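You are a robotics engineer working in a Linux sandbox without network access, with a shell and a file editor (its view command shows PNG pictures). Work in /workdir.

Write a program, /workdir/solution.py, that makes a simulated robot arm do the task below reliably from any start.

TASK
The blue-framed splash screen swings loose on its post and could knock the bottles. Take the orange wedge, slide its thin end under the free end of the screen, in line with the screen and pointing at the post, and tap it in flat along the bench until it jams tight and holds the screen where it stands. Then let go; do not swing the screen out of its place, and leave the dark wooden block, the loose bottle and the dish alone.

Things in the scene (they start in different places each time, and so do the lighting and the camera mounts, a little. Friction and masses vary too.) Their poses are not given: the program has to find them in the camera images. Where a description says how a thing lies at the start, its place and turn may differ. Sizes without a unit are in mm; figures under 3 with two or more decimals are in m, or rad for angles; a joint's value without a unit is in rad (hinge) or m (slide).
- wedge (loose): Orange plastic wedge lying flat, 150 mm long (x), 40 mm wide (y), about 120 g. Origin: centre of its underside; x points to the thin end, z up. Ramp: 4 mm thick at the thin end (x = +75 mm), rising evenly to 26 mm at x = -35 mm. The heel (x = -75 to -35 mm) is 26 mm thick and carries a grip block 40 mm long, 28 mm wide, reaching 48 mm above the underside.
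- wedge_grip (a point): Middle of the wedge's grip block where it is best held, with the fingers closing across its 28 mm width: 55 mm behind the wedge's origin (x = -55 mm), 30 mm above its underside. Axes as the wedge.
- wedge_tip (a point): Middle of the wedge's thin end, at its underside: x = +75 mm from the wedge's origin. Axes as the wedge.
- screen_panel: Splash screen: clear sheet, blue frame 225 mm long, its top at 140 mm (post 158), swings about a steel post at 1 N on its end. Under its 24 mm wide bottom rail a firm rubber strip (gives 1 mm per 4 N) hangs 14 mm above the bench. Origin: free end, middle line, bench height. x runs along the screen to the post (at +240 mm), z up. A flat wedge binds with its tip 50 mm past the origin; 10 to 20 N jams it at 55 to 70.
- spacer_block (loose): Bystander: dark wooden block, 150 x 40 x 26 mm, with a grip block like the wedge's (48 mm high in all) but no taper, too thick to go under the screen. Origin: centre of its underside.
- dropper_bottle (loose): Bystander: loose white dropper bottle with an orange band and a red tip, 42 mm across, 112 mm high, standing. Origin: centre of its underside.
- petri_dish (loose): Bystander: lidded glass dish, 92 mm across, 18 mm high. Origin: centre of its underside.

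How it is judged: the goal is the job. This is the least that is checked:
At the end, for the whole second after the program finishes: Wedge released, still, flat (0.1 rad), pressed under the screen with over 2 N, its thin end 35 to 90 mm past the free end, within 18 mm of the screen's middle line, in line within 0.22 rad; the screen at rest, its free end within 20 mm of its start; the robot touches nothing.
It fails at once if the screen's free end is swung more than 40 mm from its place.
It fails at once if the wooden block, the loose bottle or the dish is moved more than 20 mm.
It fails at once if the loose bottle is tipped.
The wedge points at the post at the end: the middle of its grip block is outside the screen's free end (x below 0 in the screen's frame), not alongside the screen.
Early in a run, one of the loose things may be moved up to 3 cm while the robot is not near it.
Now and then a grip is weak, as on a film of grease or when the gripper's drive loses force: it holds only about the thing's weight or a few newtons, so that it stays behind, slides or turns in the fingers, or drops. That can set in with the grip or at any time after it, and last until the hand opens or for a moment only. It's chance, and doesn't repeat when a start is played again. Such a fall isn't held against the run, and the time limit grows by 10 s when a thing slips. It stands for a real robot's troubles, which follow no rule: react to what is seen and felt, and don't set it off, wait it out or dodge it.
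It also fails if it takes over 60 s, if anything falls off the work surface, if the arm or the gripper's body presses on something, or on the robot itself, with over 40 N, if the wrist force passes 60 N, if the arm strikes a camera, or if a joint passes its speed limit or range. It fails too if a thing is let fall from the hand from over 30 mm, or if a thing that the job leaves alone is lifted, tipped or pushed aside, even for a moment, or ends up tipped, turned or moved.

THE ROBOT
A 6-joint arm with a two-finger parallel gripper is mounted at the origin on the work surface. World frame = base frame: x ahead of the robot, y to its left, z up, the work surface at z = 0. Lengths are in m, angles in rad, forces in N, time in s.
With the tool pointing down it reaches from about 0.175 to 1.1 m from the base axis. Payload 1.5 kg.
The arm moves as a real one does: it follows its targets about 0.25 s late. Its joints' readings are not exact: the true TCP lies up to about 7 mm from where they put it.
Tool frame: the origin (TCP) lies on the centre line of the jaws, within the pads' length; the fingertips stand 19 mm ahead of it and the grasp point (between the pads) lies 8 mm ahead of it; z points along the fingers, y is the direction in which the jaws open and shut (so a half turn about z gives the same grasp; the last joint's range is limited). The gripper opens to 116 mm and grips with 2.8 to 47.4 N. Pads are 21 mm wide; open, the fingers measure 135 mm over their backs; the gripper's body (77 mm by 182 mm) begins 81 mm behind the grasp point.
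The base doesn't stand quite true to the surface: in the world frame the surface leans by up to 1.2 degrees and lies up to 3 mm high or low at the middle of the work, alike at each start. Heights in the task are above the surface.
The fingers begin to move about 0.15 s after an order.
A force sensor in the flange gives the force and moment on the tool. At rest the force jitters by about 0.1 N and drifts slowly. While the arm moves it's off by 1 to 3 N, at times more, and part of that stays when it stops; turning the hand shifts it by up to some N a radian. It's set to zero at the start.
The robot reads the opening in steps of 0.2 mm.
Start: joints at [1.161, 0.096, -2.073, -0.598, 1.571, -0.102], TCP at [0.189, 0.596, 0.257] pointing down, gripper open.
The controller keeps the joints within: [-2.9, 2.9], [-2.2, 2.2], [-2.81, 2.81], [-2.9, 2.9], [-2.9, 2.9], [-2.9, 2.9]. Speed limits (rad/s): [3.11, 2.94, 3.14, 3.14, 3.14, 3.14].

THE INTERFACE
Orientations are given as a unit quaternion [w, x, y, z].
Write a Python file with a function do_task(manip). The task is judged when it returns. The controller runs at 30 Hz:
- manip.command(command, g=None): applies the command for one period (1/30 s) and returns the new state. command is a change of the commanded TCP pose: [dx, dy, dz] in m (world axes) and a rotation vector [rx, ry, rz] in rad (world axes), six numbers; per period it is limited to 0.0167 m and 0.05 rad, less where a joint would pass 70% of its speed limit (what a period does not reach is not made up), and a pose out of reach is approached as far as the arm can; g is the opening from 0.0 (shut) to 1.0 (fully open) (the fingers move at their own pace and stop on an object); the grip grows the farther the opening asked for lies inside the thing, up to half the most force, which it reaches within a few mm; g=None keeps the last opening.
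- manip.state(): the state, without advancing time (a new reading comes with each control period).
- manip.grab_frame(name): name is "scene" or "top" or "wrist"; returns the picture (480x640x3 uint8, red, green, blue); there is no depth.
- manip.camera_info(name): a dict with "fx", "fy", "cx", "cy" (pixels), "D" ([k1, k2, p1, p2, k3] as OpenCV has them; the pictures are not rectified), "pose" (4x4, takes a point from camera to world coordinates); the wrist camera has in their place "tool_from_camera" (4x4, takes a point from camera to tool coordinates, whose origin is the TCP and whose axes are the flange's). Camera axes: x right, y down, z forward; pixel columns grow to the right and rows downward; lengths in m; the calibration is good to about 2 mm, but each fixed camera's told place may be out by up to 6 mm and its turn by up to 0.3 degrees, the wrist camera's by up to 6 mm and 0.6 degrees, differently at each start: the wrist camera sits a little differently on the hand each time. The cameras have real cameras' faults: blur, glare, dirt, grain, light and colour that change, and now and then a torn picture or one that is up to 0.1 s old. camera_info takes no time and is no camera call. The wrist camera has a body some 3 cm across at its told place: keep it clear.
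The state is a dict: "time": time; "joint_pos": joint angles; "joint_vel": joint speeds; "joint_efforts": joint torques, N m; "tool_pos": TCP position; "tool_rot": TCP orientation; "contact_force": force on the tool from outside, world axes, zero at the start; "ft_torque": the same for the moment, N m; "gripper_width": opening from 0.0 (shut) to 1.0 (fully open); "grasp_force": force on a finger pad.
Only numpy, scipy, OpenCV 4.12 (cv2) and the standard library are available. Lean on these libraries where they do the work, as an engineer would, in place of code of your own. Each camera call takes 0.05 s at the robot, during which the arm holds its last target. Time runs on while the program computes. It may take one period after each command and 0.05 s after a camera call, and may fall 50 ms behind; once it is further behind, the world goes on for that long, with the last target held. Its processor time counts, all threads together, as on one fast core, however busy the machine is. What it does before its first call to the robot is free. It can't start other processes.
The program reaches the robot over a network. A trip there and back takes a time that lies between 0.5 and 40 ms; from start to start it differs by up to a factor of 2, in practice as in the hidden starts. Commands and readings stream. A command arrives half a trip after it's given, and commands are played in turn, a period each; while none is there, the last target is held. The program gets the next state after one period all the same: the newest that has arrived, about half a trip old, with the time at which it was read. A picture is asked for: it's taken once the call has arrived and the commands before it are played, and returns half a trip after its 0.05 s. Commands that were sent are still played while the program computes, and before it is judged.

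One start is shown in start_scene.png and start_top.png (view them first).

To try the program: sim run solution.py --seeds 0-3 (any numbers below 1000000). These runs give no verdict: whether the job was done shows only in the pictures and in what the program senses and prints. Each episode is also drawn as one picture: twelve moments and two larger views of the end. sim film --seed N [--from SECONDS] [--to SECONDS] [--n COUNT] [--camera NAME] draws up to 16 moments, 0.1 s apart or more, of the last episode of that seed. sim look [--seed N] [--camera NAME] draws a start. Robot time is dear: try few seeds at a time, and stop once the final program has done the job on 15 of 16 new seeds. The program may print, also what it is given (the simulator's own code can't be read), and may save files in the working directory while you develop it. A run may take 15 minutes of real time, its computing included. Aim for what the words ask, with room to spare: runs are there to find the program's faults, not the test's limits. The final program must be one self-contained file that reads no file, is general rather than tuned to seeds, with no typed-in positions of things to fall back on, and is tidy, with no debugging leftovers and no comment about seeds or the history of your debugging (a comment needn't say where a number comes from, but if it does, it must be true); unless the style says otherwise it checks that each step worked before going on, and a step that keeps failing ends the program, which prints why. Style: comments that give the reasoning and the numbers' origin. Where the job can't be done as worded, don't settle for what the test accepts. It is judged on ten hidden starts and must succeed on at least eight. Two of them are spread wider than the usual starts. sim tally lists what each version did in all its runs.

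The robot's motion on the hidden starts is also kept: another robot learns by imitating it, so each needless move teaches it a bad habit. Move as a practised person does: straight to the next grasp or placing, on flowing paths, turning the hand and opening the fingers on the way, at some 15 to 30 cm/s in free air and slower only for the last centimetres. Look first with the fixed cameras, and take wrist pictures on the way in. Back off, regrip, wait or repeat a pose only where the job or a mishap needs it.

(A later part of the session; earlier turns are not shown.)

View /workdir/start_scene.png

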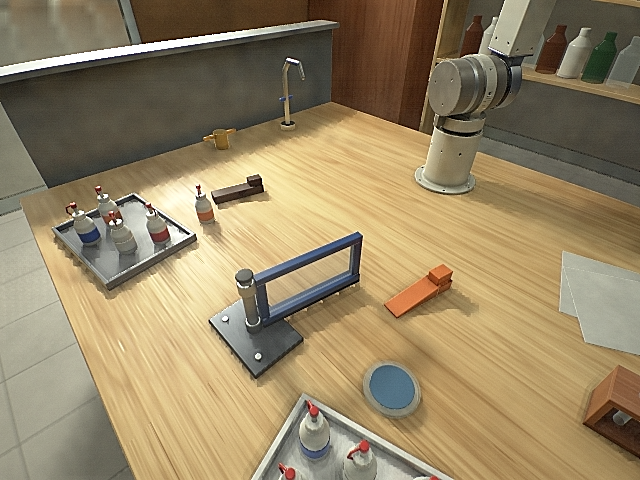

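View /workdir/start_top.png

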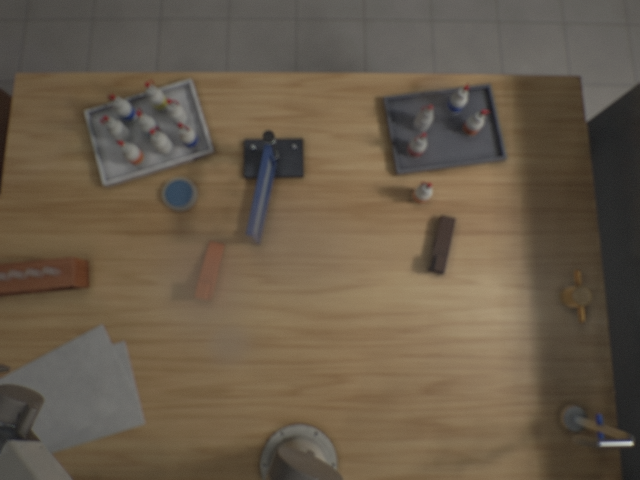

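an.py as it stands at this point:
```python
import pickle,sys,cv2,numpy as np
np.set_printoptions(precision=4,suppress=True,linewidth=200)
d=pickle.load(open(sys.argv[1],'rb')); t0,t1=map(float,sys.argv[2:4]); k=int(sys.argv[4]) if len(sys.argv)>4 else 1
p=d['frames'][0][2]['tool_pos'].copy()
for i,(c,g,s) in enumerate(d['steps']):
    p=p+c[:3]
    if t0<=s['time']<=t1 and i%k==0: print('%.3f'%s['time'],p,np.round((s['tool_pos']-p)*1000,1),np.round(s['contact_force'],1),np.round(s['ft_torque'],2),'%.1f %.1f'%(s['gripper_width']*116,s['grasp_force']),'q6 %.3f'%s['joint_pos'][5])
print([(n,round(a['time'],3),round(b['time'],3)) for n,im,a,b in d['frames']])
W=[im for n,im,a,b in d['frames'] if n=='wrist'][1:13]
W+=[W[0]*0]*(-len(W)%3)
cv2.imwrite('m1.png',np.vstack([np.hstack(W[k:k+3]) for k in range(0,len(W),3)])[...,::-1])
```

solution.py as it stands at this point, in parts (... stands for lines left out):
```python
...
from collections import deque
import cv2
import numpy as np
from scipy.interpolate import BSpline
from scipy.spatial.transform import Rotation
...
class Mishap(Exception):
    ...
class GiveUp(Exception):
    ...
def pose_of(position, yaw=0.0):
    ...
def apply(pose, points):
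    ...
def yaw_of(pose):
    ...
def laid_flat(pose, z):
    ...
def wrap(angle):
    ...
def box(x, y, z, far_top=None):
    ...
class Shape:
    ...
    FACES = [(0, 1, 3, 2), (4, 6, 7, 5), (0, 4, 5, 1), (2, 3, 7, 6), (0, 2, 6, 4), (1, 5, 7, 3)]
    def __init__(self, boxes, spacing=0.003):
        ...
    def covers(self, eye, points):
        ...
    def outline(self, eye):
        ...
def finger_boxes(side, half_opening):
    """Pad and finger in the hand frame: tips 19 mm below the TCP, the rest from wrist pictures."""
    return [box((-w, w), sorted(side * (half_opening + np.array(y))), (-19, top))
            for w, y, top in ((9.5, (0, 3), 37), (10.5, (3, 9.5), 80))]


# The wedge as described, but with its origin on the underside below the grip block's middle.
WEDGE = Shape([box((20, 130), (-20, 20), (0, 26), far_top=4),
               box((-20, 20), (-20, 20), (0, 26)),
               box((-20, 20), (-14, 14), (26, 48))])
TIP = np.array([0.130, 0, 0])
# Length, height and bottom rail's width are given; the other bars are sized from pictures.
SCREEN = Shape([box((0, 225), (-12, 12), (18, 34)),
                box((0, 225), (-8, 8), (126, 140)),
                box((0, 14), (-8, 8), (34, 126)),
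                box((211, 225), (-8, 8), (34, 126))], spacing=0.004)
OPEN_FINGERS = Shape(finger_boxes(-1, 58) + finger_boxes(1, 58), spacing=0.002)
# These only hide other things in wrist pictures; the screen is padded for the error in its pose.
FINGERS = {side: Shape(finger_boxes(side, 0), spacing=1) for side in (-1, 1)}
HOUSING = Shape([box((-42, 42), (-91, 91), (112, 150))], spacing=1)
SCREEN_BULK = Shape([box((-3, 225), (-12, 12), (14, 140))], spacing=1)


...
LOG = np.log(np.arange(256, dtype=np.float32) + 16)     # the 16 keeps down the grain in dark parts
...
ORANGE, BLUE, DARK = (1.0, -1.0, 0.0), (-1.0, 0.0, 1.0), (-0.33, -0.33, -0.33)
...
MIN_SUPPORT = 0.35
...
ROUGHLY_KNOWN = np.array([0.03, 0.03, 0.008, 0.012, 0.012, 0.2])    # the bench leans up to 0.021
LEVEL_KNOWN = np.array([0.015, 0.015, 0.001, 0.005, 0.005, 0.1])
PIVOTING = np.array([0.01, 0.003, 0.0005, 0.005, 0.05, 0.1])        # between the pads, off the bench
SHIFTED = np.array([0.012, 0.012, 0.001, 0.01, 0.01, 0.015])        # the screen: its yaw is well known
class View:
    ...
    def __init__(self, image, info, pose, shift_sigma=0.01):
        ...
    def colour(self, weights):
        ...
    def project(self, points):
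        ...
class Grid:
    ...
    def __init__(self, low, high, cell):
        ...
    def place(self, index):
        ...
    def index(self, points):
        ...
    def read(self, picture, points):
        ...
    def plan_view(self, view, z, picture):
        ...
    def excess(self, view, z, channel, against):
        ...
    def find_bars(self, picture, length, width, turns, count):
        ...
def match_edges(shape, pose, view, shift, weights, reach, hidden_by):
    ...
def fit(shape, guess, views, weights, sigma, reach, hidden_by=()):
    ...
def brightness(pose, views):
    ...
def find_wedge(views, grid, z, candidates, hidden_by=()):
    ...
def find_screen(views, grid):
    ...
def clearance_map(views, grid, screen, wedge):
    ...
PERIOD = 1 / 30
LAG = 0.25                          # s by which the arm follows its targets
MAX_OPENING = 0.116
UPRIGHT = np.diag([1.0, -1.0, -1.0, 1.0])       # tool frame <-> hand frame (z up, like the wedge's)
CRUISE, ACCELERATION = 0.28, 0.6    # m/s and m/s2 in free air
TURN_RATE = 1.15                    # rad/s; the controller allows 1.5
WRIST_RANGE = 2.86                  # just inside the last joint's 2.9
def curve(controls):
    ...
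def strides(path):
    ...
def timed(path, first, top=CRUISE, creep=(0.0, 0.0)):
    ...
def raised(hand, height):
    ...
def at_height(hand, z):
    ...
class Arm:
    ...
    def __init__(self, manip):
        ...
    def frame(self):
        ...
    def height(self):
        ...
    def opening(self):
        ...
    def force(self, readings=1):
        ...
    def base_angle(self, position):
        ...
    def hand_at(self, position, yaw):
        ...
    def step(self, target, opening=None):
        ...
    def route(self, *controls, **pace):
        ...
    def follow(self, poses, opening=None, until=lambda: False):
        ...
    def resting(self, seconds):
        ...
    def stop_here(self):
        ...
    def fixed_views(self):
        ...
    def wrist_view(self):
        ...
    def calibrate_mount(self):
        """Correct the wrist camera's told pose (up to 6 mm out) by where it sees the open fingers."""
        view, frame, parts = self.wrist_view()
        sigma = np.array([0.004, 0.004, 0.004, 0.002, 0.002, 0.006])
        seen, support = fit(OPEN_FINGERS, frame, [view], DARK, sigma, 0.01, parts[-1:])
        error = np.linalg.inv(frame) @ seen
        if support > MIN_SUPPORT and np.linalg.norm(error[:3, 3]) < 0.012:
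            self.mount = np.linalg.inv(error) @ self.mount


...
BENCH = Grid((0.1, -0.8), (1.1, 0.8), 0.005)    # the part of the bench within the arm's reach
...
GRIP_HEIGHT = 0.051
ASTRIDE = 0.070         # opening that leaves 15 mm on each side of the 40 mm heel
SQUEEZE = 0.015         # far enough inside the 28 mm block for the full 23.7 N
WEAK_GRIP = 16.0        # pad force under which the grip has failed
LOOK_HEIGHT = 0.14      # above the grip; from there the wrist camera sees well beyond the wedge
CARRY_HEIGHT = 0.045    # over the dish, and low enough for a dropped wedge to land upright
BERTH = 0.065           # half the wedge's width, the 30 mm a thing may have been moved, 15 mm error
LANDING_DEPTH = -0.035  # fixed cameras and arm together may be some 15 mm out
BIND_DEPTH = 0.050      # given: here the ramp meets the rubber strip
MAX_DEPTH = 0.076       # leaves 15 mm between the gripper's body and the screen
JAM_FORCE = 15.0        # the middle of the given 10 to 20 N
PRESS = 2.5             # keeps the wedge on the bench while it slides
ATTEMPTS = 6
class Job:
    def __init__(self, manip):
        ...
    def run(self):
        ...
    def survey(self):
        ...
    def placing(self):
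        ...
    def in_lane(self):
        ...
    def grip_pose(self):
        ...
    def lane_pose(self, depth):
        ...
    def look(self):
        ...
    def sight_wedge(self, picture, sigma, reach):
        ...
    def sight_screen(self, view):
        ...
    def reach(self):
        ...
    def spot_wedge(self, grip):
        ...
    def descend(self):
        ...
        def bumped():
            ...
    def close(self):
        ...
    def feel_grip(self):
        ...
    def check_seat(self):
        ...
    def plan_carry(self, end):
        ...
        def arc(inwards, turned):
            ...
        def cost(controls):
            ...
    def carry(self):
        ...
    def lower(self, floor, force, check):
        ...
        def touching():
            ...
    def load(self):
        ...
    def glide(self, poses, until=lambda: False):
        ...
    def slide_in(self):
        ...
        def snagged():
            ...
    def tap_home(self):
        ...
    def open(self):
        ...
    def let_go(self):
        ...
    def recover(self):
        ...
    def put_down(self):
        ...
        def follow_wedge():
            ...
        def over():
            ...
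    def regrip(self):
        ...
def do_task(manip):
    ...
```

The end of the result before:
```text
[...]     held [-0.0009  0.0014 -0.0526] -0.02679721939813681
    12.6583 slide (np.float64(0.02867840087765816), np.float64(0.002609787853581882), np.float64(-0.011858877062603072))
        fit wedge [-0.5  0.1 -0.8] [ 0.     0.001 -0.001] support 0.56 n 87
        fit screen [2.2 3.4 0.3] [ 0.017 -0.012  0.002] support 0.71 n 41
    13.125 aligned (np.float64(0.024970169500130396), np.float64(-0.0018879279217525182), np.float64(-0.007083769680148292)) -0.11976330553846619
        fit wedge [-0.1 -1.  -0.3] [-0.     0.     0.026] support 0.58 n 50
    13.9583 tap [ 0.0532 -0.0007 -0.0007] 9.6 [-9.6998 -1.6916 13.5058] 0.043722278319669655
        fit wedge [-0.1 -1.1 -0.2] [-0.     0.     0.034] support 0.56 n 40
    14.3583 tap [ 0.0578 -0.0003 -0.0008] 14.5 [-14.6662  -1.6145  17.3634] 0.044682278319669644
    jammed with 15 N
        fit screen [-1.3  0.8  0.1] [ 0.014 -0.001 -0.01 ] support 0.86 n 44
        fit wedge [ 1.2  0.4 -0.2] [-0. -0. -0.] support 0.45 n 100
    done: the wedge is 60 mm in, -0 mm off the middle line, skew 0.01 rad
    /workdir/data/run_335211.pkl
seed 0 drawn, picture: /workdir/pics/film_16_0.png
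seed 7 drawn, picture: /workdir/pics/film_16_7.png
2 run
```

```bash
cd /workdir; cat > replay.py <<'E'
import pickle,sys,importlib,cv2,numpy as np
import vis
def calls(fn):
    d=pickle.load(open(fn,'rb')); C=[]
    class M:
        i=j=0; s=d['frames'][0][2]
        def state(m): return m.s
        def camera_info(m,n): return d['info'][n]
        def command(m,c,g=None): m.s=d['steps'][m.i][2]; m.i+=1; return m.s
        def grab_frame(m,n):
            f=d['frames'][m.j]; m.j+=1; m.s=f[3]; assert f[0]==n; return f[1]
    f0=vis.fit; l0=vis.log; vis.log=lambda *a:None
    def f(shape,guess,views,weights,sigma,reach,hidden_by=()):
        r=f0(shape,guess,views,weights,sigma,reach,hidden_by)
        name=lambda s:[k for k,v in vars(vis).items() if v is s][0] if s not in vis.FINGERS.values() else [k for k,v in vis.FINGERS.items() if v is s][0]
        C.append(dict(t=m.s['time'],shape=name(shape),guess=guess,views=[(v.image,v.matrix,v.distortion,v.pose,v.shift_sigma) for v in views],weights=weights,sigma=sigma,reach=reach,hidden=[(name(s),p) for s,p in hidden_by],pose=r[0],support=r[1])); return r
    vis.fit=f; m=M()
    try: vis.do_task(m)
    except Exception as e: print('replay ended',repr(e))
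    vis.fit=f0; vis.log=l0
    pickle.dump(C,open(fn.replace('run_','fits_'),'wb'))
if __name__=='__main__':
    for fn in sys.argv[1:]: calls(fn)
E
cat > show.py <<'E'
import pickle,sys,cv2,numpy as np
import vis
from vis import *
np.set_printoptions(precision=4,suppress=True,linewidth=200)
def sh(n): return vis.FINGERS[n] if isinstance(n,int) else getattr(vis,n)
def mk(v): return View(v[0],dict(fx=v[1][0,0],fy=v[1][1,1],cx=v[1][0,2],cy=v[1][1,2],D=v[2]),v[3],v[4])
def wrist(fn): return [c for c in pickle.load(open(fn,'rb')) if len(c['views'])==1 and c['shape']!='OPEN_FINGERS']
def panel(c,pose,sup,feat=False,s=1.0):
    v=mk(c['views'][0]); shape=sh(c['shape'])
    im=v.image.copy()
    if feat:
        f=v.colour(c['weights']); im=cv2.cvtColor(np.uint8(np.clip((f-np.median(f))*250+90,0,255)),cv2.COLOR_GRAY2RGB)
    eye=v.pose[:3,3]; p,o=shape.outline(apply(np.linalg.inv(pose),eye)); p=apply(pose,p); uv,_,seen=v.project(p)
    for n,q in c['hidden']:
        b=np.linalg.inv(q); seen&=~sh(n).covers(apply(b,eye),apply(b,p))
    im=cv2.resize(im,None,fx=s,fy=s)
    for a in uv[seen]: im[int((a[1]+.5)*s),int((a[0]+.5)*s)]=(0,255,0); im[int((a[1]+.5)*s)+1,int((a[0]+.5)*s)]=(0,255,0)
    im=im[:int(400*s),int(220*s):int(420*s)].copy()
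    cv2.putText(im,'%.1f %s %.2f'%(c['t'],c['shape'][0],sup),(3,im.shape[0]-8),0,.6,(255,255,0),2); return im
def sheet(P,n,fn):
    P=P+[P[0]*0]*(-len(P)%n); cv2.imwrite(fn,np.vstack([np.hstack(P[k:k+n]) for k in range(0,len(P),n)])[...,::-1])
if __name__=='__main__':
    C=wrist(sys.argv[1]); I=eval(sys.argv[2]) if len(sys.argv)>2 else range(len(C))
    P=[panel(C[i],C[i]['pose'],C[i]['support'],f,1.6) for f in (False,True) for i in I]
    sheet(P,len(P)//2,sys.argv[3] if len(sys.argv)>3 else 'm1.png')
E
python3 replay.py data/run_315890.pkl data/run_335211.pkl; python3 show.py data/fits_315890.pkl 0,2,4,6,9,11 m1.png;  python3 show.py data/fits_335211.pkl 0,2,4,5,7,12 m2.png; python3 an.py data/run_315890.pkl 10 14.6 2 | head -70; python3 show.py data/fits_315890.pkl 0,2,4,6,9,11 m1.png
```

View /workdir/m1.png

View /workdir/m2.png

```text
jammed with 22 N
done: the wedge is 72 mm in, 1 mm off the middle line, skew 0.03 rad
the wrist camera does not show the wedge; asking the fixed cameras
4.8 s: the fingers closed on the heel; gripping anew
11.4 s: the wedge has moved in the fingers; gripping anew
jammed with 15 N
done: the wedge is 60 mm in, -0 mm off the middle line, skew 0.01 rad
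10.050 [0.3742 0.0412 0.05  ] [ 6.7 -5.8  8. ] [-1.1 -4.4 -1.2] [-0.1   0.03 -0.05] 30.4 21.2 q6 0.230
10.117 [0.3742 0.0412 0.0487] [ 7.9 -5.   8. ] [-1.4 -4.5 -1.3] [-0.1   0.05 -0.05] 30.4 21.2 q6 0.233
10.183 [0.3742 0.0412 0.0473] [ 8.5 -4.4  7.9] [-1.9 -4.6 -1.4] [-0.12  0.05 -0.05] 30.4 21.2 q6 0.235
10.250 [0.3742 0.0412 0.046 ] [ 8.9 -3.9  7.7] [-1.5 -4.3 -1.4] [-0.11  0.07 -0.04] 30.4 21.2 q6 0.236
10.317 [0.3742 0.0412 0.0447] [ 9.  -3.6  7.6] [-1.6 -4.5 -1.4] [-0.11  0.06 -0.05] 30.4 21.2 q6 0.237
10.383 [0.3835 0.0376 0.0517] [ 0.9  0.1 -0.1] [-5.5 -5.  13.6] [-0.02  0.69 -0.06] 30.4 21.3 q6 0.238
10.450 [0.3835 0.0376 0.0517] [ 2.7  0.1 -0.2] [-7.5 -3.8 22.1] [ 0.13  1.17 -0.  ] 30.2 21.6 q6 0.238
10.517 [0.3835 0.0376 0.0517] [ 4.5 -0.   0.1] [-1.2 -4.3 -0.1] [-0.09  0.03 -0.04] 30.2 21.4 q6 0.238
10.583 [0.3835 0.0376 0.0517] [ 5.6 -0.1 -0. ] [-1.8 -4.2  0.1] [-0.11  0.04 -0.04] 32.3 0.0 q6 0.237
10.650 [0.3835 0.0376 0.0517] [ 6.6 -0.2 -0.1] [-1.6 -4.3  0.3] [-0.11  0.03 -0.05] 39.3 0.0 q6 0.235
10.717 [0.3835 0.0376 0.0517] [ 7.3 -0.3  0.1] [-1.9 -4.4  0.1] [-0.12  0.02 -0.04] 47.7 0.0 q6 0.234
10.850 [0.3835 0.0376 0.0517] [ 8.4 -1.2  1.2] [-1.7 -4.1  0.1] [-0.11  0.04 -0.05] 64.8 0.0 q6 0.232
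10.917 [0.3838 0.0377 0.0515] [ 8.5 -1.8  1.8] [-1.4 -4.2 -0.1] [-0.11  0.02 -0.05] 68.8 0.0 q6 0.232
10.983 [0.3844 0.0378 0.0511] [ 8.2 -2.3  2.5] [-1.3 -4.1  0. ] [-0.11  0.03 -0.04] 69.7 0.0 q6 0.230
11.050 [0.385  0.0379 0.0506] [ 7.9 -2.7  3.1] [-1.4 -3.9 -0.3] [-0.12  0.04 -0.05] 69.9 0.0 q6 0.224
11.117 [0.3856 0.038  0.0502] [ 7.8 -3.   3.7] [-1.5 -3.9 -0.6] [-0.11  0.03 -0.04] 69.9 0.0 q6 0.214
11.183 [0.3862 0.0381 0.0498] [ 7.9 -3.2  4.5] [-1.9 -4.5 -0. ] [-0.1   0.02 -0.04] 69.9 0.0 q6 0.200
11.250 [0.3868 0.0382 0.0494] [ 8.2 -3.3  5.3] [-2.1 -4.3  0.1] [-0.1   0.03 -0.04] 69.9 0.0 q6 0.183
11.317 [0.3873 0.0383 0.049 ] [ 8.3 -3.5  5.6] [-1.1 -4.9  0.2] [-0.11  0.02 -0.05] 69.9 0.0 q6 0.164
11.383 [0.3876 0.0384 0.0487] [ 8.3 -3.5  5.1] [-1.2 -4.7 -0.3] [-0.12  0.   -0.06] 69.9 0.0 q6 0.145
11.450 [0.3877 0.0384 0.0487] [ 8.2 -3.6  4. ] [-1.1 -4.6  0.1] [-0.12  0.02 -0.05] 69.9 0.0 q6 0.126
11.517 [0.3877 0.0384 0.0487] [ 8.1 -3.6  3. ] [-1.1 -4.3 -0.2] [-0.11 -0.01 -0.05] 69.9 0.0 q6 0.110
11.583 [0.3877 0.0384 0.0487] [ 8.2 -3.6  2.4] [-0.8 -4.7 -0.2] [-0.12  0.01 -0.04] 69.9 0.0 q6 0.098
11.650 [0.3877 0.0384 0.0487] [ 8.7 -3.6  2.3] [-0.9 -4.3  0.1] [-0.11  0.   -0.04] 64.8 0.0 q6 0.091
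11.717 [0.3877 0.0384 0.0487] [ 8.9 -3.6  2.3] [-0.8 -4.8  0.5] [-0.12 -0.01 -0.06] 56.8 0.0 q6 0.085
11.783 [0.3877 0.0384 0.0487] [ 9.1 -3.7  2.3] [-0.9 -4.4 -0.1] [-0.11 -0.01 -0.06] 48.3 0.0 q6 0.082
11.850 [0.3877 0.0384 0.0487] [ 9.2 -3.8  2.3] [-1.  -4.6 -0. ] [-0.11  0.02 -0.05] 39.7 0.0 q6 0.080
11.917 [0.3877 0.0384 0.0487] [ 9.3 -3.7  2.3] [-1.  -3.1  0.9] [ 0.23  0.05 -0.04] 31.0 0.8 q6 0.079
11.983 [0.3877 0.0384 0.0487] [ 9.4 -3.8  2.3] [-1.  -4.5  0. ] [-0.12  0.04 -0.05] 27.9 23.6 q6 0.078
12.108 [0.389  0.0382 0.0487] [ 8.  -3.6  2.4] [-1.1 -4.3  0.3] [-0.09  0.07 -0.04] 27.9 23.6 q6 0.077
12.175 [0.3931 0.0376 0.0486] [ 4.  -3.   2.5] [-1.8 -4.5  0.5] [-0.08  0.13 -0.04] 27.9 23.6 q6 0.077
12.242 [0.3985 0.0368 0.0485] [-0.7 -2.3  2.5] [-1.2 -4.1 -0.7] [-0.1   0.08 -0.04] 27.9 23.6 q6 0.077
12.308 [0.4039 0.036  0.0485] [-4.2 -1.7  2.7] [-1.4 -4.2 -1.5] [-0.11  0.07 -0.05] 27.9 23.6 q6 0.077
12.375 [0.4092 0.0352 0.0484] [-6.1 -1.1  3.1] [-1.8 -3.9 -1.2] [-0.11  0.07 -0.05] 27.9 23.6 q6 0.077
12.442 [0.4146 0.0344 0.0483] [-6.9 -0.7  3.6] [-1.9 -4.3 -1.3] [-0.09  0.05 -0.04] 27.9 23.6 q6 0.078
12.508 [0.4199 0.0336 0.0482] [-8.  -0.2  3.4] [-1.8 -4.3 -1.2] [-0.1   0.07 -0.04] 27.9 23.6 q6 0.079
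12.575 [0.4253 0.0329 0.0481] [-8.7  0.2  3.2] [-1.5 -4.4 -1.3] [-0.09  0.05 -0.04] 27.9 23.6 q6 0.079
12.642 [0.4306 0.0321 0.048 ] [-9.2  0.6  3.1] [-0.9 -3.7 -1.4] [-0.1   0.03 -0.04] 27.9 23.6 q6 0.080
12.708 [0.436  0.0313 0.0479] [-9.5  1.   3.1] [-2.4 -3.9  1.8] [-0.06  0.22 -0.02] 27.9 23.6 q6 0.080
12.775 [0.4414 0.0305 0.0479] [-9.6  1.4  3.1] [-2.3 -4.3  2.6] [-0.04  0.27 -0.03] 27.9 23.6 q6 0.080
12.842 [0.4467 0.0297 0.0479] [-9.6  1.8  3.1] [-2.6 -3.6  4.1] [-0.05  0.34 -0.04] 27.9 23.6 q6 0.080
12.908 [0.4508 0.0291 0.0479] [-8.3  1.7  3.1] [-3.2 -3.1  5.8] [-0.01  0.41 -0.03] 27.9 23.7 q6 0.080
12.975 [0.4522 0.0289 0.048 ] [-4.4  0.8  3. ] [-3.  -3.4  5.6] [-0.01  0.4  -0.01] 27.9 23.7 q6 0.080
13.167 [0.4526 0.0288 0.048 ] [ 6.  -1.3  2.9] [-2.7 -3.9  6. ] [-0.    0.39 -0.03] 27.9 23.7 q6 0.080
13.233 [0.4552 0.0284 0.0481] [ 4.9 -1.2  2.8] [-3.2 -3.8  5.9] [-0.01  0.44 -0.03] 27.9 23.7 q6 0.080
13.300 [0.4586 0.0278 0.0482] [ 2.7 -0.9  2.7] [-2.8 -4.   6.4] [-0.    0.47 -0.04] 27.9 23.7 q6 0.079
13.367 [0.4619 0.0272 0.0483] [ 0.9 -0.6  2.6] [-3.1 -4.5  6.3] [-0.02  0.45 -0.03] 27.9 23.7 q6 0.079
13.433 [0.4652 0.0267 0.0484] [-0.5 -0.4  2.5] [-2.8 -4.6  5.3] [-0.    0.4  -0.03] 27.9 23.7 q6 0.079
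13.500 [0.4686 0.0261 0.0484] [-1.3 -0.2  2.5] [-2.6 -3.9  4.6] [-0.02  0.35 -0.04] 27.9 23.7 q6 0.078
13.567 [0.4719 0.0256 0.0485] [-2.  -0.2  2.4] [-5.5 -3.9  8.2] [ 0.08  0.97 -0.02] 27.9 23.7 q6 0.078
13.633 [0.4752 0.0251 0.0486] [-2.5 -0.1  2.3] [-8.8 -3.5 12.4] [ 0.16  1.58 -0.03] 27.9 23.7 q6 0.077
13.700 [0.4786 0.0246 0.0488] [-3.1 -0.   2.1] [-11.8  -3.1  15.7] [ 0.23  2.21 -0.02] 27.9 23.7 q6 0.077
13.767 [0.4819 0.0241 0.049 ] [-3.5  0.   1.9] [-14.7  -2.9  19.8] [ 0.32  2.85 -0.02] 27.9 23.7 q6 0.076
13.833 [0.4832 0.0239 0.0492] [-2.  -0.2  1.7] [-17.7  -2.4  23.3] [ 0.4   3.45 -0.01] 27.9 23.7 q6 0.076
13.900 [0.4862 0.0234 0.0494] [-2.3 -0.2  1.4] [-20.8  -1.9  25.3] [0.47 4.01 0.  ] 27.9 23.7 q6 0.076
13.967 [0.4862 0.0234 0.0496] [ 0.1 -0.5  1.2] [-22.6  -1.6  27.9] [ 0.56  4.51 -0.  ] 27.9 23.7 q6 0.075
14.033 [0.4862 0.0234 0.0497] [ 2.1 -0.8  1. ] [-24.6  -1.5  29.6] [ 0.61  4.89 -0.01] 27.9 23.7 q6 0.075
14.100 [0.4862 0.0234 0.0499] [ 3.6 -1.   0.8] [-25.9  -1.2  30.5] [0.66 5.15 0.  ] 27.9 23.7 q6 0.075
14.167 [0.4862 0.0234 0.0501] [ 4.5 -1.1  0.6] [-24.7  -1.9  27.8] [0.68 4.82 0.18] 27.9 23.8 q6 0.074
14.300 [0.4862 0.0234 0.0501] [ 5.  -1.1  0.6] [-29.1  -0.9  31.6] [0.81 5.65 0.05] 27.9 23.8 q6 0.074
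14.367 [0.4862 0.0234 0.0501] [ 5.1 -1.2  0.6] [-26.6  -1.   28.4] [0.77 5.16 0.06] 27.9 23.8 q6 0.074
14.433 [0.4862 0.0234 0.0501] [ 5.9 -1.5  0.8] [-2.7 -4.1 -0.4] [-0.07  0.12 -0.03] 30.0 0.0 q6 0.074
14.500 [0.4862 0.0234 0.0501] [ 8.1 -1.9  1.6] [-1.4 -4.6 -0.4] [-0.1   0.01 -0.04] 36.9 0.0 q6 0.074
14.567 [0.4862 0.0234 0.0501] [ 9.4 -2.3  2. ] [-0.9 -4.3 -0.3] [-0.13 -0.   -0.04] 45.2 0.0 q6 0.074
[('wrist', 0.0, 0.058), ('scene', 0.058, 0.125), ('top', 0.125, 0.183), ('wrist', 5.05, 5.117), ('wrist', 5.95, 6.017), ('wrist', 6.817, 6.883), ('wrist', 7.617, 7.683), ('wrist', 9.217, 9.283), ('wrist', 10.75, 10.817), ('wrist', 11.983, 12.042), ('wrist', 13.008, 13.075), ('wrist', 13.075, 13.133), ('wrist', 14.167, 14.233), ('wrist', 15.667, 15.733), ('scene', 15.733, 15.8), ('top', 15.8, 15.858)]
```

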